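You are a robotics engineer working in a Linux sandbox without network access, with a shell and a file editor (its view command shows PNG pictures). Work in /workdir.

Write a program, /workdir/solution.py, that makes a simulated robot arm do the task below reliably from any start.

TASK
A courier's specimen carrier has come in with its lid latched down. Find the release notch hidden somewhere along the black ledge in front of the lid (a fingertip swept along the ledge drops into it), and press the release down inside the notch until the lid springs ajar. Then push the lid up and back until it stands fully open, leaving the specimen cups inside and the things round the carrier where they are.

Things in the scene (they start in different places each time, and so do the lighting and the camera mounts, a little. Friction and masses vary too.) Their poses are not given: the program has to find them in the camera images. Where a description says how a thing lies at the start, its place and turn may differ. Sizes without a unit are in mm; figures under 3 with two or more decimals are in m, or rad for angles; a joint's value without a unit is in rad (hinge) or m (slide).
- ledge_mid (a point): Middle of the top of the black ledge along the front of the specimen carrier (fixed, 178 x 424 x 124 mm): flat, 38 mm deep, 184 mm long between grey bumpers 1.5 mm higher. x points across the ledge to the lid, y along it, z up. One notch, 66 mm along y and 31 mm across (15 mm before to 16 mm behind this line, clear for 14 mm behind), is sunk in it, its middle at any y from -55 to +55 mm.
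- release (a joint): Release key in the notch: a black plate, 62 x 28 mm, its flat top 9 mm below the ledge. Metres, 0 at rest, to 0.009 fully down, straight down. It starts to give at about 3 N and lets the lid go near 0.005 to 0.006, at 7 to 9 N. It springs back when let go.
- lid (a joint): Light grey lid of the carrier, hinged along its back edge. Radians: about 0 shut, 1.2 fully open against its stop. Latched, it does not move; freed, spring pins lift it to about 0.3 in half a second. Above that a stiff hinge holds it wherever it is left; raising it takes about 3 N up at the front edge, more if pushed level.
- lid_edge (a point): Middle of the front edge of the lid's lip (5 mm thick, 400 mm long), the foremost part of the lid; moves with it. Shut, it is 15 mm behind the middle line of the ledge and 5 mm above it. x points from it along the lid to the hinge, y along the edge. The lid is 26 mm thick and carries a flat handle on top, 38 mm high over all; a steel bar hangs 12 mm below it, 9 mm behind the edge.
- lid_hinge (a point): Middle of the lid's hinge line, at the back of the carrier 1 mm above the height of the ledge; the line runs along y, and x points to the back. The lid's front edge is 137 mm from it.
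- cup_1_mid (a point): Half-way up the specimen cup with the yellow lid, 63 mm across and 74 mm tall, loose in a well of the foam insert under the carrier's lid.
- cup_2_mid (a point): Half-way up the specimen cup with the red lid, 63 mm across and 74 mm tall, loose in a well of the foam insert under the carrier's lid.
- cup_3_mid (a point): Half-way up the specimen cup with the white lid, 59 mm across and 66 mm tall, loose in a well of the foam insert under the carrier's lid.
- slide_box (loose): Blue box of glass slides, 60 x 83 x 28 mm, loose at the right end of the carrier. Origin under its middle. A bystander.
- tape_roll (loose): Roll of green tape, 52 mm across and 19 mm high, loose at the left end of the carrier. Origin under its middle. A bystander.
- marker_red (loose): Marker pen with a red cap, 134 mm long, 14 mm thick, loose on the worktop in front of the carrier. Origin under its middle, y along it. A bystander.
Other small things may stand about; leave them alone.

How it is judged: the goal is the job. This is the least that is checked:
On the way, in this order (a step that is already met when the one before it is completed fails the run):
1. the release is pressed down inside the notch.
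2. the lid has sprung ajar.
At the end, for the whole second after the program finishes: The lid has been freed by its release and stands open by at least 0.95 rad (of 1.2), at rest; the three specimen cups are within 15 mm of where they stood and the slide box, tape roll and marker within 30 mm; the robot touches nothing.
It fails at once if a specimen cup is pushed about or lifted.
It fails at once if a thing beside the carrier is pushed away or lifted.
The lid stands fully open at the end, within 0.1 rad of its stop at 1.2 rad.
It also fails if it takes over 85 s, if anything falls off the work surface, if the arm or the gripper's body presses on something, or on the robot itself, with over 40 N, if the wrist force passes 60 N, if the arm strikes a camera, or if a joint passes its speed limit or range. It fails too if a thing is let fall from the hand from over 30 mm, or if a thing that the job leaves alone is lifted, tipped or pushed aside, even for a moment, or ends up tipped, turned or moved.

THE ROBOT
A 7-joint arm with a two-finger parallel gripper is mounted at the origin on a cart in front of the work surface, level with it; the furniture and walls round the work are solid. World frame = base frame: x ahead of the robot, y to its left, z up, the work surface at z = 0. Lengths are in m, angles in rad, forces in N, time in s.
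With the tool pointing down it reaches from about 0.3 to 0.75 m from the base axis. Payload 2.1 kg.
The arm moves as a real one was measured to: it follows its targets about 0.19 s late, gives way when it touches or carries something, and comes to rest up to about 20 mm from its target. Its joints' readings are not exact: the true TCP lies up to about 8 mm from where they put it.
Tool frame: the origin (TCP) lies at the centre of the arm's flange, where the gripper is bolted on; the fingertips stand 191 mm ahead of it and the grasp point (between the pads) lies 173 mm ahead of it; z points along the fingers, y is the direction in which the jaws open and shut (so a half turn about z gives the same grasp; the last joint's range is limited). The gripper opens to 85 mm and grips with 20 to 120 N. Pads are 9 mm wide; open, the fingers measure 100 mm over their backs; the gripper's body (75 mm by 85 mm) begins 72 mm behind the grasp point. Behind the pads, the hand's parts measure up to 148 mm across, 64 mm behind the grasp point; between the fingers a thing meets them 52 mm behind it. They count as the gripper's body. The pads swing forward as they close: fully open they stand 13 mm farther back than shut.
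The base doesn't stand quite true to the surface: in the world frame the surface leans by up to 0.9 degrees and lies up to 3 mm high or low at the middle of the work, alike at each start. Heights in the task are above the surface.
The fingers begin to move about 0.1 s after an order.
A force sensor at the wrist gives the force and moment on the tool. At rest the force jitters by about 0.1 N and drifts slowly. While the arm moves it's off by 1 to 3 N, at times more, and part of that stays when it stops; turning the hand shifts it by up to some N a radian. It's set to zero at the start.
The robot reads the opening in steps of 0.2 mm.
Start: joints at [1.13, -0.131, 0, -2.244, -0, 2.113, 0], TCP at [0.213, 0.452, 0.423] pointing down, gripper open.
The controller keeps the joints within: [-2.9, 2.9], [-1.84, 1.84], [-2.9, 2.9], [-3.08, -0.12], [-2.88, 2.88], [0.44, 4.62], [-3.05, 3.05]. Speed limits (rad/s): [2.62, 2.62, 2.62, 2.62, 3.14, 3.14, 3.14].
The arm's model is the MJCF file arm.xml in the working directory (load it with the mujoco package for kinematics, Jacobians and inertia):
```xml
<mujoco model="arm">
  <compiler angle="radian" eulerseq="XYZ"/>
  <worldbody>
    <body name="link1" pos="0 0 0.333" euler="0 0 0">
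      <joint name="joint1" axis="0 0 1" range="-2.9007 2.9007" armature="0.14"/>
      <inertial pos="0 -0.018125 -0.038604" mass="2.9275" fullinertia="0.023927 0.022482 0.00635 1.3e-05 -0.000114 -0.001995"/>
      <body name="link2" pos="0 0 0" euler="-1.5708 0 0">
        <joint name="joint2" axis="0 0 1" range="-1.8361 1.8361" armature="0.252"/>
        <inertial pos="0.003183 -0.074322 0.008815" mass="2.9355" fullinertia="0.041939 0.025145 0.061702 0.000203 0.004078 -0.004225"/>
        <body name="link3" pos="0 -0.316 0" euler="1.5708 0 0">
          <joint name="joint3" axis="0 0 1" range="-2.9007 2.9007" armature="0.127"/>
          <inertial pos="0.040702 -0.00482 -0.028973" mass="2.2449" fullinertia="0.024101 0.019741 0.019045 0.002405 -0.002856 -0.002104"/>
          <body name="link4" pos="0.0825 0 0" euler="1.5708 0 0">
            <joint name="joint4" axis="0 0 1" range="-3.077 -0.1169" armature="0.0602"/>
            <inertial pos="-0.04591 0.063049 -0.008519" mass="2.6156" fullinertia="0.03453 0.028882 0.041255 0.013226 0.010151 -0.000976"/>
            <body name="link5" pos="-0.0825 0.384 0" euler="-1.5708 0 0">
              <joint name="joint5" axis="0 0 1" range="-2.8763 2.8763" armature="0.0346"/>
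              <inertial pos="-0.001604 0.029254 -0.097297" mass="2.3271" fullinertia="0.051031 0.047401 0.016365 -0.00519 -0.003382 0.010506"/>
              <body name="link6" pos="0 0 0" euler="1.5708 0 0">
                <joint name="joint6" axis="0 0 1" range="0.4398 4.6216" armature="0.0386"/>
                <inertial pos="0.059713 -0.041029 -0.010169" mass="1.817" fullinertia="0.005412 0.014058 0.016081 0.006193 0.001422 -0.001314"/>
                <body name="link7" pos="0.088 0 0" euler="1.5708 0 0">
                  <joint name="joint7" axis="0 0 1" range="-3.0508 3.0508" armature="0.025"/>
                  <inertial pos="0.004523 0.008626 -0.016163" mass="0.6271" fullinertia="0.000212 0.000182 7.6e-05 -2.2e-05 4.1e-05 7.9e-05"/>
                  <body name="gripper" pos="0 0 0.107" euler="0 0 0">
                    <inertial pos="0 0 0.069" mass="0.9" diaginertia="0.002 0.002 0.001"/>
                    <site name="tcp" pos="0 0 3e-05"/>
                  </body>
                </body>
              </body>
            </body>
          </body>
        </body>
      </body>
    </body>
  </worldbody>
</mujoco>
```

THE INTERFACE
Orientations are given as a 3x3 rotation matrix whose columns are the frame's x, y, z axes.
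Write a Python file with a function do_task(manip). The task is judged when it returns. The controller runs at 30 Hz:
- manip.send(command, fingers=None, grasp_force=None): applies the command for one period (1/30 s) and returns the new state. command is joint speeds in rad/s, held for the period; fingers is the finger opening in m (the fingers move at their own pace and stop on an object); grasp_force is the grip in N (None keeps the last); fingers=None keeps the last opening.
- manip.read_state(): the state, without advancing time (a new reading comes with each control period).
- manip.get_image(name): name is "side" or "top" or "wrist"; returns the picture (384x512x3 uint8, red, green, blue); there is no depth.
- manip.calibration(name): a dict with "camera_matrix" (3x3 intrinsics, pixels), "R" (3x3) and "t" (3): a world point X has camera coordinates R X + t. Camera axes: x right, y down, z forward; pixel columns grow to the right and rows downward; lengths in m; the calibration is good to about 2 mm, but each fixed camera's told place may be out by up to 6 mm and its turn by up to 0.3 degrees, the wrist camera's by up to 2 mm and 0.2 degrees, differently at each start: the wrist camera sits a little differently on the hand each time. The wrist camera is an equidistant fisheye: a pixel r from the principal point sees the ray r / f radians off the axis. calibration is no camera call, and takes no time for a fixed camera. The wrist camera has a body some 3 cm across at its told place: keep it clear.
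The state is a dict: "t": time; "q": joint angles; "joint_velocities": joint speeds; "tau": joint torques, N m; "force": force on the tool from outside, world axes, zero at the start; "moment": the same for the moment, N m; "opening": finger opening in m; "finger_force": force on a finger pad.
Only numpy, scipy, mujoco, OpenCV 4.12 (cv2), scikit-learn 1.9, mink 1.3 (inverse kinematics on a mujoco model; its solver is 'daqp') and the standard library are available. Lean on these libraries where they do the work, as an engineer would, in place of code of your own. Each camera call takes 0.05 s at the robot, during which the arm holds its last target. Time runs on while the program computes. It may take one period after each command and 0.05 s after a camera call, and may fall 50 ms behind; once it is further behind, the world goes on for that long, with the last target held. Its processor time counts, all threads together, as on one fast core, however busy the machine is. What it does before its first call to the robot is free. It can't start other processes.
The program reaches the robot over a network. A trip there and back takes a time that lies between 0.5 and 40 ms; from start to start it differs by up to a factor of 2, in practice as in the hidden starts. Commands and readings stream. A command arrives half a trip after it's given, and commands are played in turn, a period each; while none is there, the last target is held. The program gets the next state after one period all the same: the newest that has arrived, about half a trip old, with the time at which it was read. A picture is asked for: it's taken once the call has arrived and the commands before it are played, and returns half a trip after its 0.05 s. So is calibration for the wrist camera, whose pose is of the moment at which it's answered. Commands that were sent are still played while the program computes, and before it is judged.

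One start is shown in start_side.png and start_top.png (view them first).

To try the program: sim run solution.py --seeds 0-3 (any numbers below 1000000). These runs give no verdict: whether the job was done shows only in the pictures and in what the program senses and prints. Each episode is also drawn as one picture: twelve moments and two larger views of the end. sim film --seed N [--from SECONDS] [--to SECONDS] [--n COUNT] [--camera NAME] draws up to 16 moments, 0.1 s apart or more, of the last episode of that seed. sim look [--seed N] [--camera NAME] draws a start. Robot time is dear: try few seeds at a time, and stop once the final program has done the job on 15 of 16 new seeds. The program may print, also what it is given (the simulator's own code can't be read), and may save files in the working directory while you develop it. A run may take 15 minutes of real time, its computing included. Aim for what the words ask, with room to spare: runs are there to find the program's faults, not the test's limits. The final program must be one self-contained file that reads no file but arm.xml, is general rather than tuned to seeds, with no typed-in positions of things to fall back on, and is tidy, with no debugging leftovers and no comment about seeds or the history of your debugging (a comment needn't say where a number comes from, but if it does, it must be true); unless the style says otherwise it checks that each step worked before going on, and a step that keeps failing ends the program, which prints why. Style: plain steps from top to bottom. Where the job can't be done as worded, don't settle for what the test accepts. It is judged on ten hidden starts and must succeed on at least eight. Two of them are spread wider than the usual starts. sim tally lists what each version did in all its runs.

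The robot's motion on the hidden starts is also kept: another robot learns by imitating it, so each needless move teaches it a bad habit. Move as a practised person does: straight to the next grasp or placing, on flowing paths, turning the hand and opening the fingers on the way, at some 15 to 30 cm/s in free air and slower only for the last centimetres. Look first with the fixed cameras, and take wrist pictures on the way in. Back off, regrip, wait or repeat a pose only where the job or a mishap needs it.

View /workdir/start_side.png

View /workdir/start_top.png

```bash
cd /workdir; ls -la; sim --help; sim run --help; sim look --help; sim film --help; nproc
```

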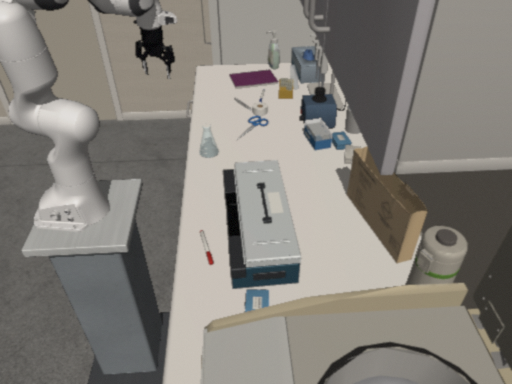

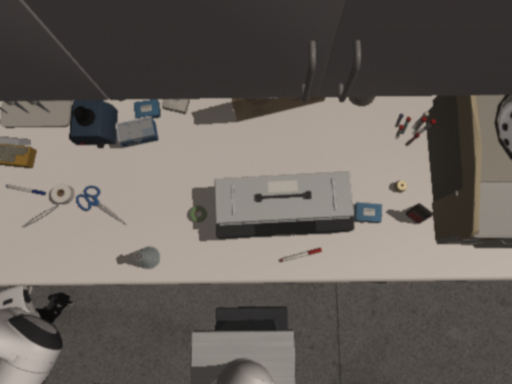

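```text
total 460
drwxr-xr-x  3 agent agent   4096 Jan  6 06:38 .
drwxr-xr-x 23 root  root    4096 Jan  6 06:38 ..
-rw-r--r--  1 agent agent   2517 Jan  1  1970 arm.xml
drwxr-xr-x  2 agent agent   4096 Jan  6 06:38 pics
-rw-r--r--  1 agent agent 242122 Jan  1  1970 start_side.png
-rw-r--r--  1 agent agent 206914 Jan  1  1970 start_top.png
usage: sim [-h] {run,look,film,tally} ...

positional arguments:
  {run,look,film,tally}

options:
  -h, --help            show this help message and exit
usage: sim run [-h] [--seeds SEEDS] [--film] program

positional arguments:
  program

options:
  -h, --help     show this help message and exit
  --seeds SEEDS
  --film
usage: sim look [-h] [--seed SEED] [--camera CAMERA]

options:
  -h, --help       show this help message and exit
  --seed SEED
  --camera CAMERA
usage: sim film [-h] [--seed SEED] [--from START] [--to STOP] [--n N]
                [--camera CAMERA]

options:
  -h, --help       show this help message and exit
  --seed SEED
  --from START
  --to STOP
  --n N
  --camera CAMERA
4
```

```bash
cd /workdir; ls pics; for s in 0 1 2 3; do sim look --seed $s; done; sim look --seed 0 --camera wrist; ls pics; sim tally; python -c "import matplotlib; print(1)"
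```

```text
picture: /workdir/pics/look_1.png
picture: /workdir/pics/look_2.png
picture: /workdir/pics/look_3.png
picture: /workdir/pics/look_4.png
picture: /workdir/pics/look_5.png
look_1.png
look_2.png
look_3.png
look_4.png
look_5.png
no runs yet
Traceback (most recent call last):
  File "<string>", line 1, in <module>
    import matplotlib; print(1)
    ^^^^^^^^^^^^^^^^^
ModuleNotFoundError: No module named 'matplotlib'
```

View /workdir/pics/look_1.png

View /workdir/pics/look_2.png

View /workdir/pics/look_5.png

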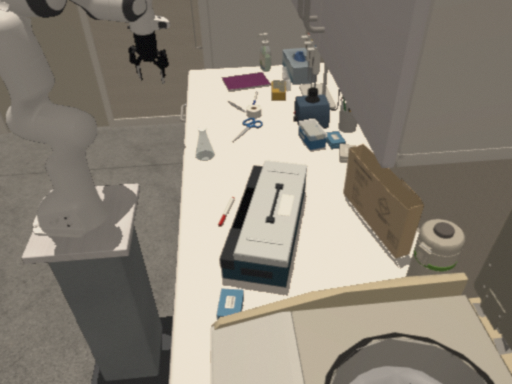

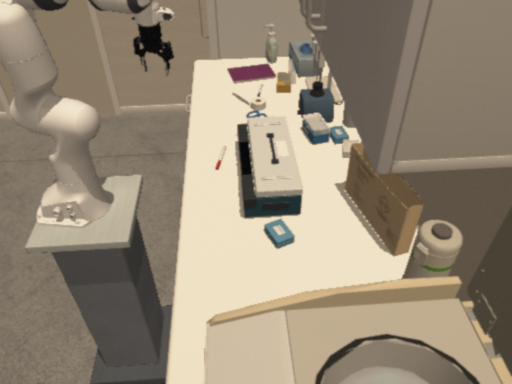

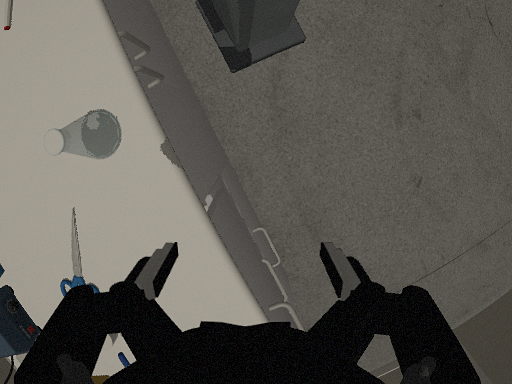

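```bash
cd /workdir; mkdir -p data; cat > probe0.py <<'E'
import numpy as np, pickle, os, glob
def do_task(manip):
    d={}
    for n in ['side','top','wrist']:
        d[n]=manip.get_image(n); d[n+'_c']=manip.calibration(n)
    d['s']=manip.read_state()
    import hashlib
    k=hashlib.md5(d['top'].tobytes()).hexdigest()[:6]
    print(k)
    pickle.dump(d,open(f'data/start_{k}.pkl','wb'))
    np.set_printoptions(precision=4,suppress=True)
    for n in ['side','top','wrist']: print(n,-d[n+'_c']['R'].T@d[n+'_c']['t'])
E
sim run probe0.py --seeds 0-7; ls data
python - <<'E'
import pickle,glob,numpy as np
np.set_printoptions(precision=4,suppress=True)
d=pickle.load(open(glob.glob('data/*.pkl')[0],'rb'))
for n in ['side','top','wrist']: print(d[n+'_c'])
print(d['s'])
E
```

```text
seed 0: ran (1.68 s, 0.11 s of it while the program computed)
  peaks (forces smoothed over 0.04 s; joint_speed as a share of its limit): {'wrist_N': 0.03, 'joint_speed': 0.0}
  printed:
    9a97ee
    side [ 0.4636 -1.0774  0.9098]
    top [ 0.3218 -0.049   1.3713]
    wrist [0.1775 0.3846 0.4013]
seed 1: ran (1.89 s, 0.34 s of it while the program computed)
  peaks (forces smoothed over 0.04 s; joint_speed as a share of its limit): {'wrist_N': 0.03, 'joint_speed': 0.0}
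  printed:
    bbcc09
    side [ 0.4812 -1.0725  0.933 ]
    top [ 0.3216 -0.0596  1.3668]
    wrist [0.1775 0.3846 0.4013]
seed 2: ran (1.67 s, 0.13 s of it while the program computed)
  peaks (forces smoothed over 0.04 s; joint_speed as a share of its limit): {'wrist_N': 0.03, 'joint_speed': 0.0}
  printed:
    28d8a3
    side [ 0.4863 -1.0776  0.9281]
    top [ 0.3079 -0.0673  1.3956]
    wrist [0.1775 0.3846 0.4013]
seed 3: ran (1.63 s, 0.11 s of it while the program computed)
  peaks (forces smoothed over 0.04 s; joint_speed as a share of its limit): {'wrist_N': 0.03, 'joint_speed': 0.0}
  printed:
    24840b
    side [ 0.4632 -1.08    0.9248]
    top [ 0.3231 -0.0677  1.3905]
    wrist [0.1775 0.3846 0.4013]
seed 4: ran (1.56 s)
  peaks (forces smoothed over 0.04 s; joint_speed as a share of its limit): {'wrist_N': 0.03, 'joint_speed': 0.0}
  printed:
    91e335
    side [ 0.4702 -1.0713  0.9336]
    top [ 0.3237 -0.0614  1.3633]
    wrist [0.1775 0.3846 0.4013]
seed 5: ran (1.54 s)
  peaks (forces smoothed over 0.04 s; joint_speed as a share of its limit): {'wrist_N': 0.03, 'joint_speed': 0.0}
  printed:
    55d295
    side [ 0.4921 -1.0827  0.9189]
    top [ 0.2982 -0.0614  1.3934]
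    wrist [0.1775 0.3846 0.4013]
seed 6: ran (1.57 s)
  peaks (forces smoothed over 0.04 s; joint_speed as a share of its limit): {'wrist_N': 0.03, 'joint_speed': 0.0}
  printed:
    007c4c
    side [ 0.4665 -1.0826  0.934 ]
    top [ 0.306  -0.0801  1.3942]
    wrist [0.1775 0.3846 0.4013]
seed 7: ran (1.53 s)
  peaks (forces smoothed over 0.04 s; joint_speed as a share of its limit): {'wrist_N': 0.03, 'joint_speed': 0.0}
  printed:
    bef723
    side [ 0.4654 -1.0964  0.904 ]
    top [ 0.3229 -0.0507  1.3635]
    wrist [0.1775 0.3846 0.4013]
8 run
start_007c4c.pkl
start_24840b.pkl
start_28d8a3.pkl
start_55d295.pkl
start_91e335.pkl
start_9a97ee.pkl
start_bbcc09.pkl
start_bef723.pkl
{'camera_matrix': array([[434.7405,   0.    , 259.6669],
       [  0.    , 434.7405, 197.4897],
       [  0.    ,   0.    ,   1.    ]]), 'R': array([[ 0.9958, -0.0907, -0.0137],
       [-0.0675, -0.624 , -0.7785],
       [ 0.062 ,  0.7762, -0.6275]]), 't': array([-0.5692,  0.083 ,  1.3886])}
{'camera_matrix': array([[423.3937,   0.    , 263.2583],
       [  0.    , 423.3937, 190.9369],
       [  0.    ,   0.    ,   1.    ]]), 'R': array([[-0.029 , -0.9995, -0.0129],
       [-0.9827,  0.0309, -0.1825],
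       [ 0.1829,  0.0074, -0.9831]]), 't': array([-0.0404,  0.5594,  1.3162])}
{'camera_matrix': array([[297.3186,   0.    , 253.9133],
       [  0.    , 297.3186, 194.0089],
       [  0.    ,   0.    ,   1.    ]]), 'R': array([[-0.9042,  0.427 , -0.0008],
       [ 0.4111,  0.871 ,  0.2688],
       [ 0.1155,  0.2428, -0.9632]]), 't': array([-0.0034, -0.5159,  0.2726])}
{'t': 0.3667, 'q': array([ 1.13  , -0.1257, -0.    , -2.2432, -0.    ,  2.1127,  0.    ]), 'joint_velocities': array([ 0.0004, -0.0006,  0.0007, -0.0001, -0.0003,  0.0001, -0.0009]), 'tau': array([ -0.0845, -27.4086,  -0.2396,  23.5119,   0.672 ,   2.5395,
        -0.0007]), 'force': array([-0.2003, -0.0803,  0.0591]), 'moment': array([ 0.002 ,  0.0067, -0.0082]), 'finger_force': 0.0, 'opening': 0.085344}
```

```bash
cd /workdir; cat > names.py <<'E'
K=['9a97ee','bbcc09','28d8a3','24840b','91e335','55d295','007c4c','bef723']
E
python - <<'E'
import pickle,numpy as np,cv2
from names import K
T=[];S=[]
for k in K:
    d=pickle.load(open(f'data/start_{k}.pkl','rb'))
    T.append(cv2.resize(d['top'][120:300,110:410],None,fx=2.5,fy=2.5,interpolation=cv2.INTER_CUBIC))
    S.append(cv2.resize(d['side'][90:330,170:350],None,fx=2.5,fy=2.5,interpolation=cv2.INTER_CUBIC))
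cv2.imwrite('pics/t.png',np.vstack([np.hstack(T[i:i+2]) for i in range(0,8,2)])[...,::-1])
cv2.imwrite('pics/s.png',np.vstack([np.hstack(S[i:i+4]) for i in range(0,8,4)])[...,::-1])
E
```

View /workdir/pics/t.png

View /workdir/pics/s.png

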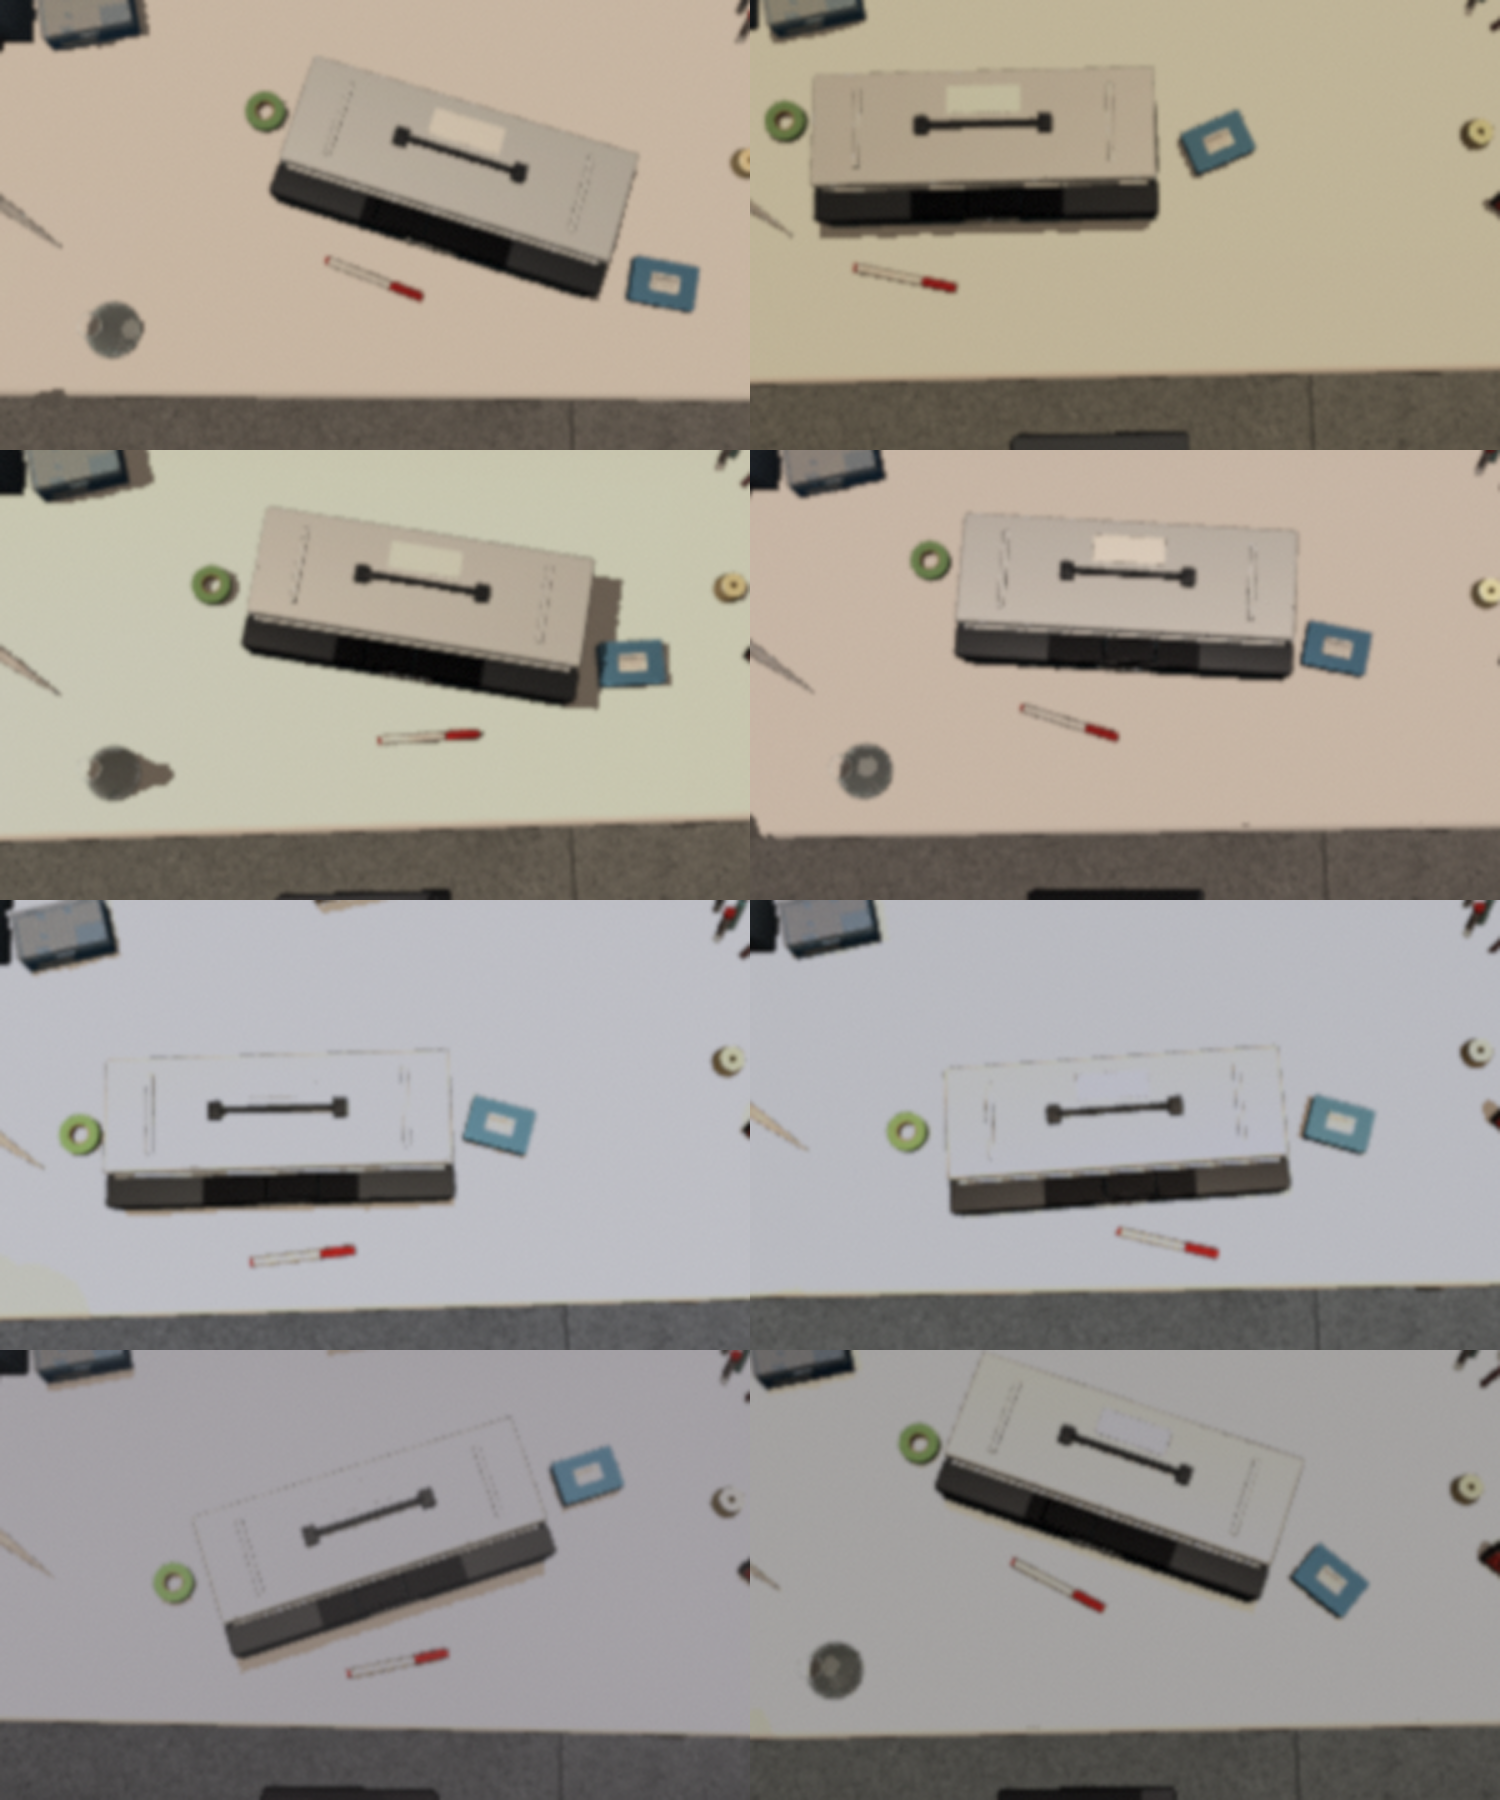

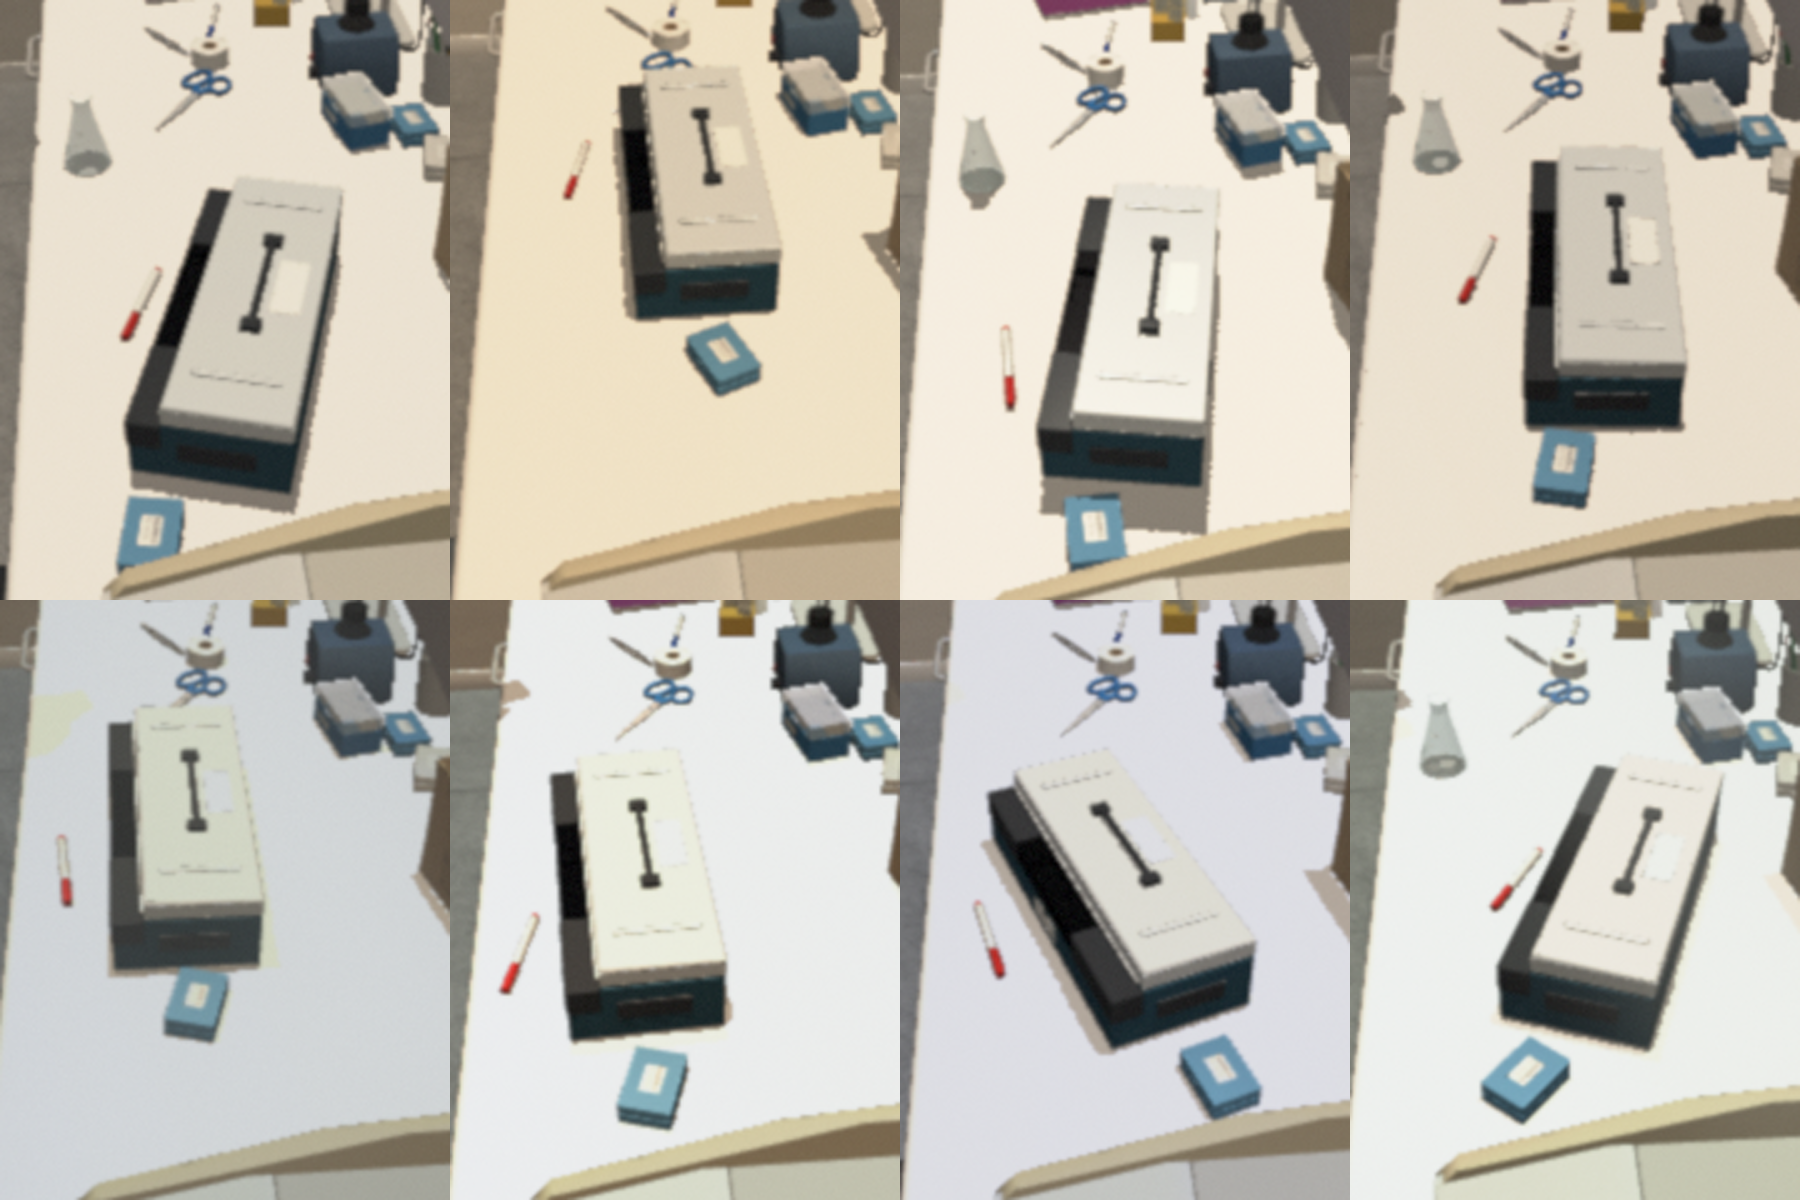

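```bash
cd /workdir; cat > vis0.py <<'E'
import pickle,numpy as np,cv2
from names import K
def proj(c,P,fish=False):
    X=P@c['R'].T+c['t']; Km=c['camera_matrix']
    if fish:
        r=np.hypot(X[...,0],X[...,1]); s=np.arctan2(r,X[...,2])/np.maximum(r,1e-9)
    else: s=1/X[...,2]
    return np.stack([Km[0,0]*X[...,0]*s+Km[0,2],Km[1,1]*X[...,1]*s+Km[1,2]],-1)
def rect(img,c,o,yaw,xs,ys,fish=False):
    X,Y=np.meshgrid(xs,ys,indexing='ij')
    P=np.stack([o[0]+np.cos(yaw)*X-np.sin(yaw)*Y,o[1]+np.sin(yaw)*X+np.cos(yaw)*Y,o[2]+0*X],-1)
    uv=proj(c,P,fish).astype(np.float32)
    return cv2.remap(img,uv[...,0],uv[...,1],cv2.INTER_LINEAR,borderMode=cv2.BORDER_REPLICATE)
def coarse(img,c,h=0.12):
    g=cv2.cvtColor(img,cv2.COLOR_RGB2GRAY).astype(np.float32)
    st=0.004
    tx=np.arange(-0.04,0.1201,st); ty=np.arange(-0.228,0.2281,st)
    X,Y=np.meshgrid(tx,ty,indexing='ij')
    T=np.ones(X.shape,np.float32)
    T[(X>-0.024)&(X<0.015)&(abs(Y)<0.212)]=0.15
    T[(abs(X-0.084)<0.005)&(abs(Y)<0.08)]=0.3
    best=(-1,)
    for yaw in np.radians(np.arange(-45,46,2.)):
        xs=np.arange(-0.3,0.35,st); ys=np.arange(-0.6,0.6,st)
        R=rect(g,c,[0.5,0,h],yaw,xs,ys)
        m=cv2.matchTemplate(R,T,cv2.TM_CCOEFF_NORMED)
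        i,j=np.unravel_index(m.argmax(),m.shape)
        if m[i,j]>best[0]:
            x,y=xs[i]-tx[0],ys[j]-ty[0]
            best=(m[i,j],0.5+np.cos(yaw)*x-np.sin(yaw)*y,np.sin(yaw)*x+np.cos(yaw)*y,yaw)
    return best
if __name__=='__main__':
  import time
  out=[]
  for k in K:
    d=pickle.load(open(f'data/start_{k}.pkl','rb'))
    t=time.time(); b=coarse(d['top'],d['top_c']); print(np.round(b,3),time.time()-t)
    row=[]
    for n in ['top','side']:
        r=rect(d[n],d[n+'_c'],[b[1],b[2],0.12],b[3],np.arange(0.17,-0.05,-0.001),np.arange(0.3,-0.3,-0.001))
        r=(255*(r/255.)**0.6).astype(np.uint8)
        for y in (-212,-92,92,212): cv2.line(r,(300+y,195),(300+y,220),(255,0,0))
        for x in (15,-19): cv2.line(r,(0,170-x),(80,170-x),(255,0,0))
        row.append(r)
    out.append(np.hstack(row))
  cv2.imwrite('pics/r.png',np.vstack(out)[...,::-1])
E
python vis0.py
```

View /workdir/pics/r.png

```text
[ 0.812  0.5   -0.109 -0.297] 0.5987446308135986
[0.751 0.506 0.116 0.017] 0.3751072883605957
[ 0.784  0.508 -0.087 -0.192] 0.36458921432495117
[ 0.78   0.516 -0.042 -0.087] 0.3300814628601074
[ 0.85   0.441  0.061 -0.017] 0.3925740718841553
[ 0.865  0.422 -0.04   0.052] 0.41827893257141113
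[ 0.809  0.463 -0.076  0.332] 0.37445926666259766
[ 0.773  0.538 -0.038 -0.332] 0.3875465393066406
```

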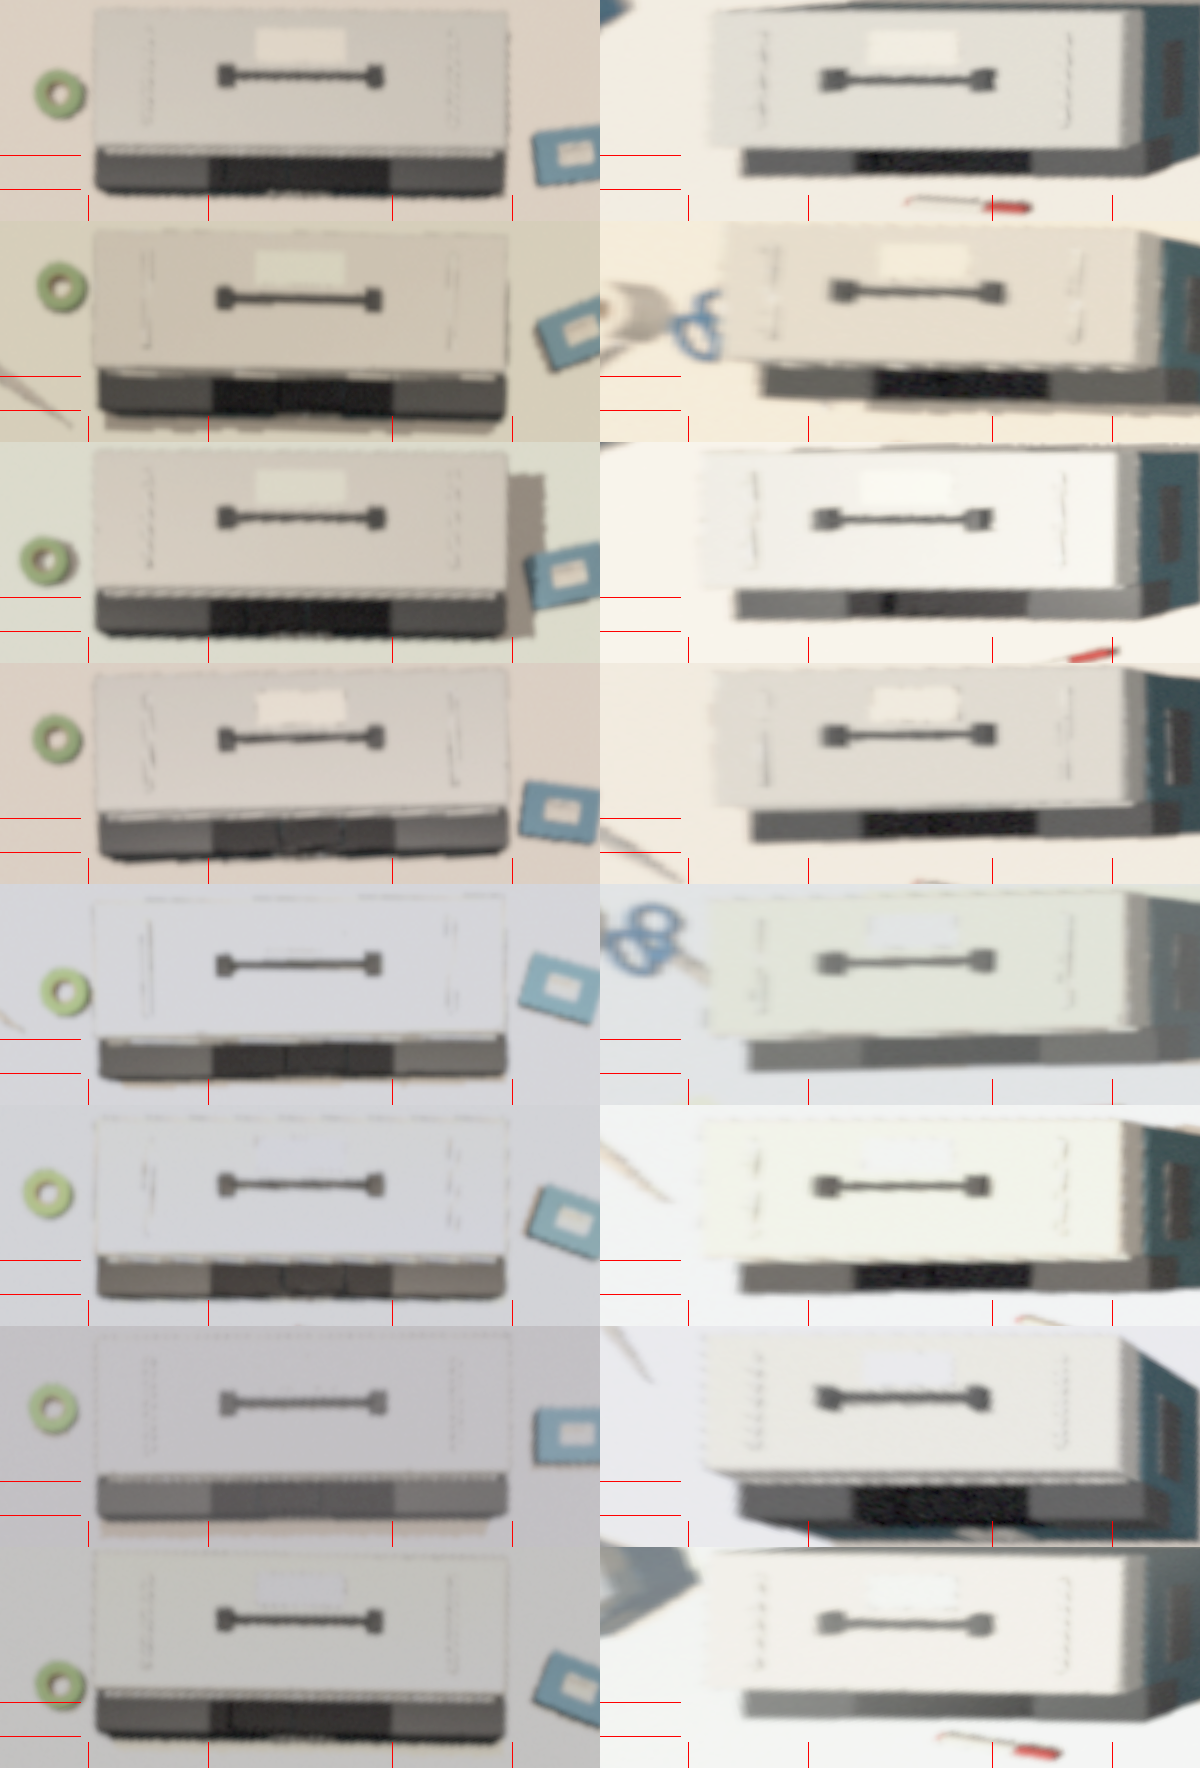

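```bash
cd /workdir; cat > kin.py <<'E'
import numpy as np, mujoco
from scipy.spatial.transform import Rotation as Rot
M=mujoco.MjModel.from_xml_path('arm.xml'); D=mujoco.MjData(M)
def fk(q,L=0.191):
    D.qpos[:]=q; mujoco.mj_kinematics(M,D); mujoco.mj_comPos(M,D)
    R=D.site_xmat[0].reshape(3,3).copy(); p=D.site_xpos[0]+L*R[:,2]
    J=np.zeros((6,7)); mujoco.mj_jac(M,D,J[:3],J[3:],p,M.nbody-1)
    return p,R,J
def ik(q,p,R):
    q=q.copy()
    for i in range(30):
        p0,R0,J=fk(q); e=np.r_[p-p0,Rot.from_matrix(R@R0.T).as_rotvec()]
        if np.abs(e).max()<1e-6: break
        Ji=np.linalg.pinv(J); n=np.zeros(7); n[2]=-q[2]*0.3
        dq=Ji@e+(n-Ji@J@n); q+=dq*min(1,0.3/np.abs(dq).max())
    return q
def tool(yaw,tilt): return (Rot.from_euler('z',yaw)*Rot.from_euler('y',-tilt)*Rot.from_euler('x',np.pi)).as_matrix()
E
cat > probe1.py <<'E'
import numpy as np,pickle,hashlib,sys
sys.path.insert(0,'/workdir')
E
cat kin.py >> probe1.py; sed -n '/^def proj/,/^if __name__/p' vis0.py | head -n -1 | sed '1i import cv2' >> probe1.py
cat >> probe1.py <<'E'
def do_task(manip):
    top=manip.get_image('top'); c=manip.calibration('top')
    _,x,y,yaw=coarse(top,c,0.085)
    o=np.array([x,y,0.085]); Rc=Rot.from_euler('z',yaw).as_matrix()
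    log=[];pics=[]
    s=manip.read_state(); qc=s['q'].copy()
    def step(q,f=0.0):
        nonlocal s,qc
        s=manip.send((q-qc)*30,fingers=f); qc=q.copy(); log.append((s,qc.copy()))
    def pic():
        pics.append(dict(img=manip.get_image('wrist'),c=manip.calibration('wrist'),s=manip.read_state(),side=manip.get_image('side'),top=manip.get_image('top')))
    cur=list(fk(qc)[:2])
    def go(pl,tilt,T,hold=0.5,stop=None):
        p1=o+Rc@np.array(pl); R1=tool(yaw,tilt); p0,R0=fk(qc)[:2]; rv=Rot.from_matrix(R1@R0.T).as_rotvec()
        n=int(T*30); f0=s['force'].copy()
        for i in range(1,n+1):
            u=i/n; u=u*u*(3-2*u) if stop is None else u
            step(ik(qc,p0+u*(p1-p0),Rot.from_rotvec(u*rv).as_matrix()@R0))
            if stop and np.linalg.norm(s['force']-f0)>stop: break
        for i in range(int(hold*30)): step(qc)
    go([-0.02,0.1,0.13],0,2.5); pic()
    go([0,0.03,0.07],0,1); pic()
    go([0,0.03,0.04],0,1); pic()
    go([0,-0.04,0.04],0,2); 
    go([-0.02,-0.04,0.04],0,1); 
    go([0,0.12,0.04],0,2); 
    go([0,0.12,-0.04],0,3,stop=7); pic()
    go([0,0.12,0.05],0,1)
    go([-0.02,0.0,0.05],0.5,1.5); pic()
    k=hashlib.md5(top.tobytes()).hexdigest()[:6]; print(k)
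    pickle.dump(dict(log=log,pics=pics,o=o,yaw=yaw,top=top,top_c=c,side_c=manip.calibration('side')),open(f'data/p1_{k}.pkl','wb'))
E
python -c "
from kin import *
print(fk(np.array([1.13, -0.131, 0, -2.244, -0, 2.113, 0]))[:2], tool(1.13,0))"
sim run probe1.py --seeds 0,6 || sim run probe1.py --seeds 0-0
```

```text
(array([0.21333106, 0.45221853, 0.23155283]), array([[ 4.26658940e-01,  9.04412599e-01, -6.58725701e-06],
       [ 9.04412599e-01, -4.26658940e-01,  3.10755519e-06],
       [-3.03552781e-14, -7.28346443e-06, -1.00000000e+00]])) [[ 4.26659808e-01  9.04412189e-01  1.10758549e-16]
 [ 9.04412189e-01 -4.26659808e-01 -5.22507568e-17]
 [-6.16297582e-33  1.22464680e-16 -1.00000000e+00]]
seed 0: ran (21.01 s, 0.12 s of it while the program computed)
  peaks (forces smoothed over 0.04 s; joint_speed as a share of its limit): {'wrist_N': 7.89, 'joint_speed': 0.3}
  printed:
    470260
seed 6: ran (21.09 s, 0.16 s of it while the program computed)
  peaks (forces smoothed over 0.04 s; joint_speed as a share of its limit): {'wrist_N': 10.12, 'joint_speed': 0.47}
  printed:
    638684
seed 0 drawn, picture: /workdir/pics/film_10_0.png
seed 6 drawn, picture: /workdir/pics/film_10_6.png
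2 run
```

```bash
cd /workdir; cat > plot.py <<'E'
import numpy as np,cv2
def plot(panels,fn,W=1600,H=260):
    out=[]
    cols=[(0,0,220),(0,150,0),(220,0,0),(0,160,220),(180,0,180),(160,160,0),(0,0,0)]
    for name,t,Y in panels:
        Y=np.asarray(Y,float).reshape(len(t),-1); im=np.full((H,W,3),255,np.uint8)
        lo,hi=np.nanmin(Y),np.nanmax(Y); hi+=1e-6
        fx=lambda v:60+(v-t[0])/(t[-1]-t[0])*(W-70); fy=lambda v:H-15-(v-lo)/(hi-lo)*(H-30)
        st=10**np.floor(np.log10((hi-lo)/3)); st*= 1 if (hi-lo)/st<9 else 2 if (hi-lo)/st<16 else 5
        for v in np.arange(np.ceil(lo/st)*st,hi,st):
            cv2.line(im,(60,int(fy(v))),(W,int(fy(v))),(220,220,220)); cv2.putText(im,f'{v:.3g}',(2,int(fy(v))+4),0,0.4,(0,0,0))
        for v in np.arange(np.ceil(t[0]),t[-1]):
            cv2.line(im,(int(fx(v)),0),(int(fx(v)),H),(220,220,220)); cv2.putText(im,f'{v:.0f}',(int(fx(v)),H-2),0,0.4,(0,0,0))
        for j in range(Y.shape[1]): cv2.polylines(im,[np.c_[fx(np.asarray(t)),fy(Y[:,j])].astype(np.int32)],False,cols[j%7],1,cv2.LINE_AA)
        cv2.putText(im,name,(70,14),0,0.5,(0,0,0)); out.append(im)
    cv2.imwrite(fn,np.vstack(out))
E
python - <<'E'
import pickle,numpy as np,cv2
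from kin import *; from plot import plot
rows=[]
for k in ['470260','638684']:
    d=pickle.load(open(f'data/p1_{k}.pkl','rb'))
    rows.append([p['img'] for p in d['pics']])
    Rc=Rot.from_euler('z',d['yaw']).as_matrix()
    t=np.array([s['t'] for s,_ in d['log']])
    P=np.array([(fk(s['q'])[0]-d['o'])@Rc for s,_ in d['log']])*1e3
    C=np.array([(fk(q)[0]-d['o'])@Rc for s,q in d['log']])*1e3
    F=np.array([s['force']@Rc for s,_ in d['log']])
    E=np.array([q-s['q'] for s,q in d['log']])
    plot([('pos',t,np.clip(np.c_[P,C],-60,150)),('err',t,np.clip(C-P,-30,30)),('F',t,F),('qerr',t,np.clip(E,-.05,.05))],f'pics/pl_{k}.png',H=330)
im=np.vstack([np.hstack([rows[0][i],rows[1][i]]) for i in (0,1,2,3,4)])
im=np.vstack([np.hstack([r[i] for i in (0,2,4)]) for r in rows])
cv2.imwrite('pics/w.png',(255*(im[...,::-1]/255.)**0.6).astype(np.uint8))
E
```

View /workdir/pics/w.png

View /workdir/pics/pl_470260.png

View /workdir/pics/film_10_0.png

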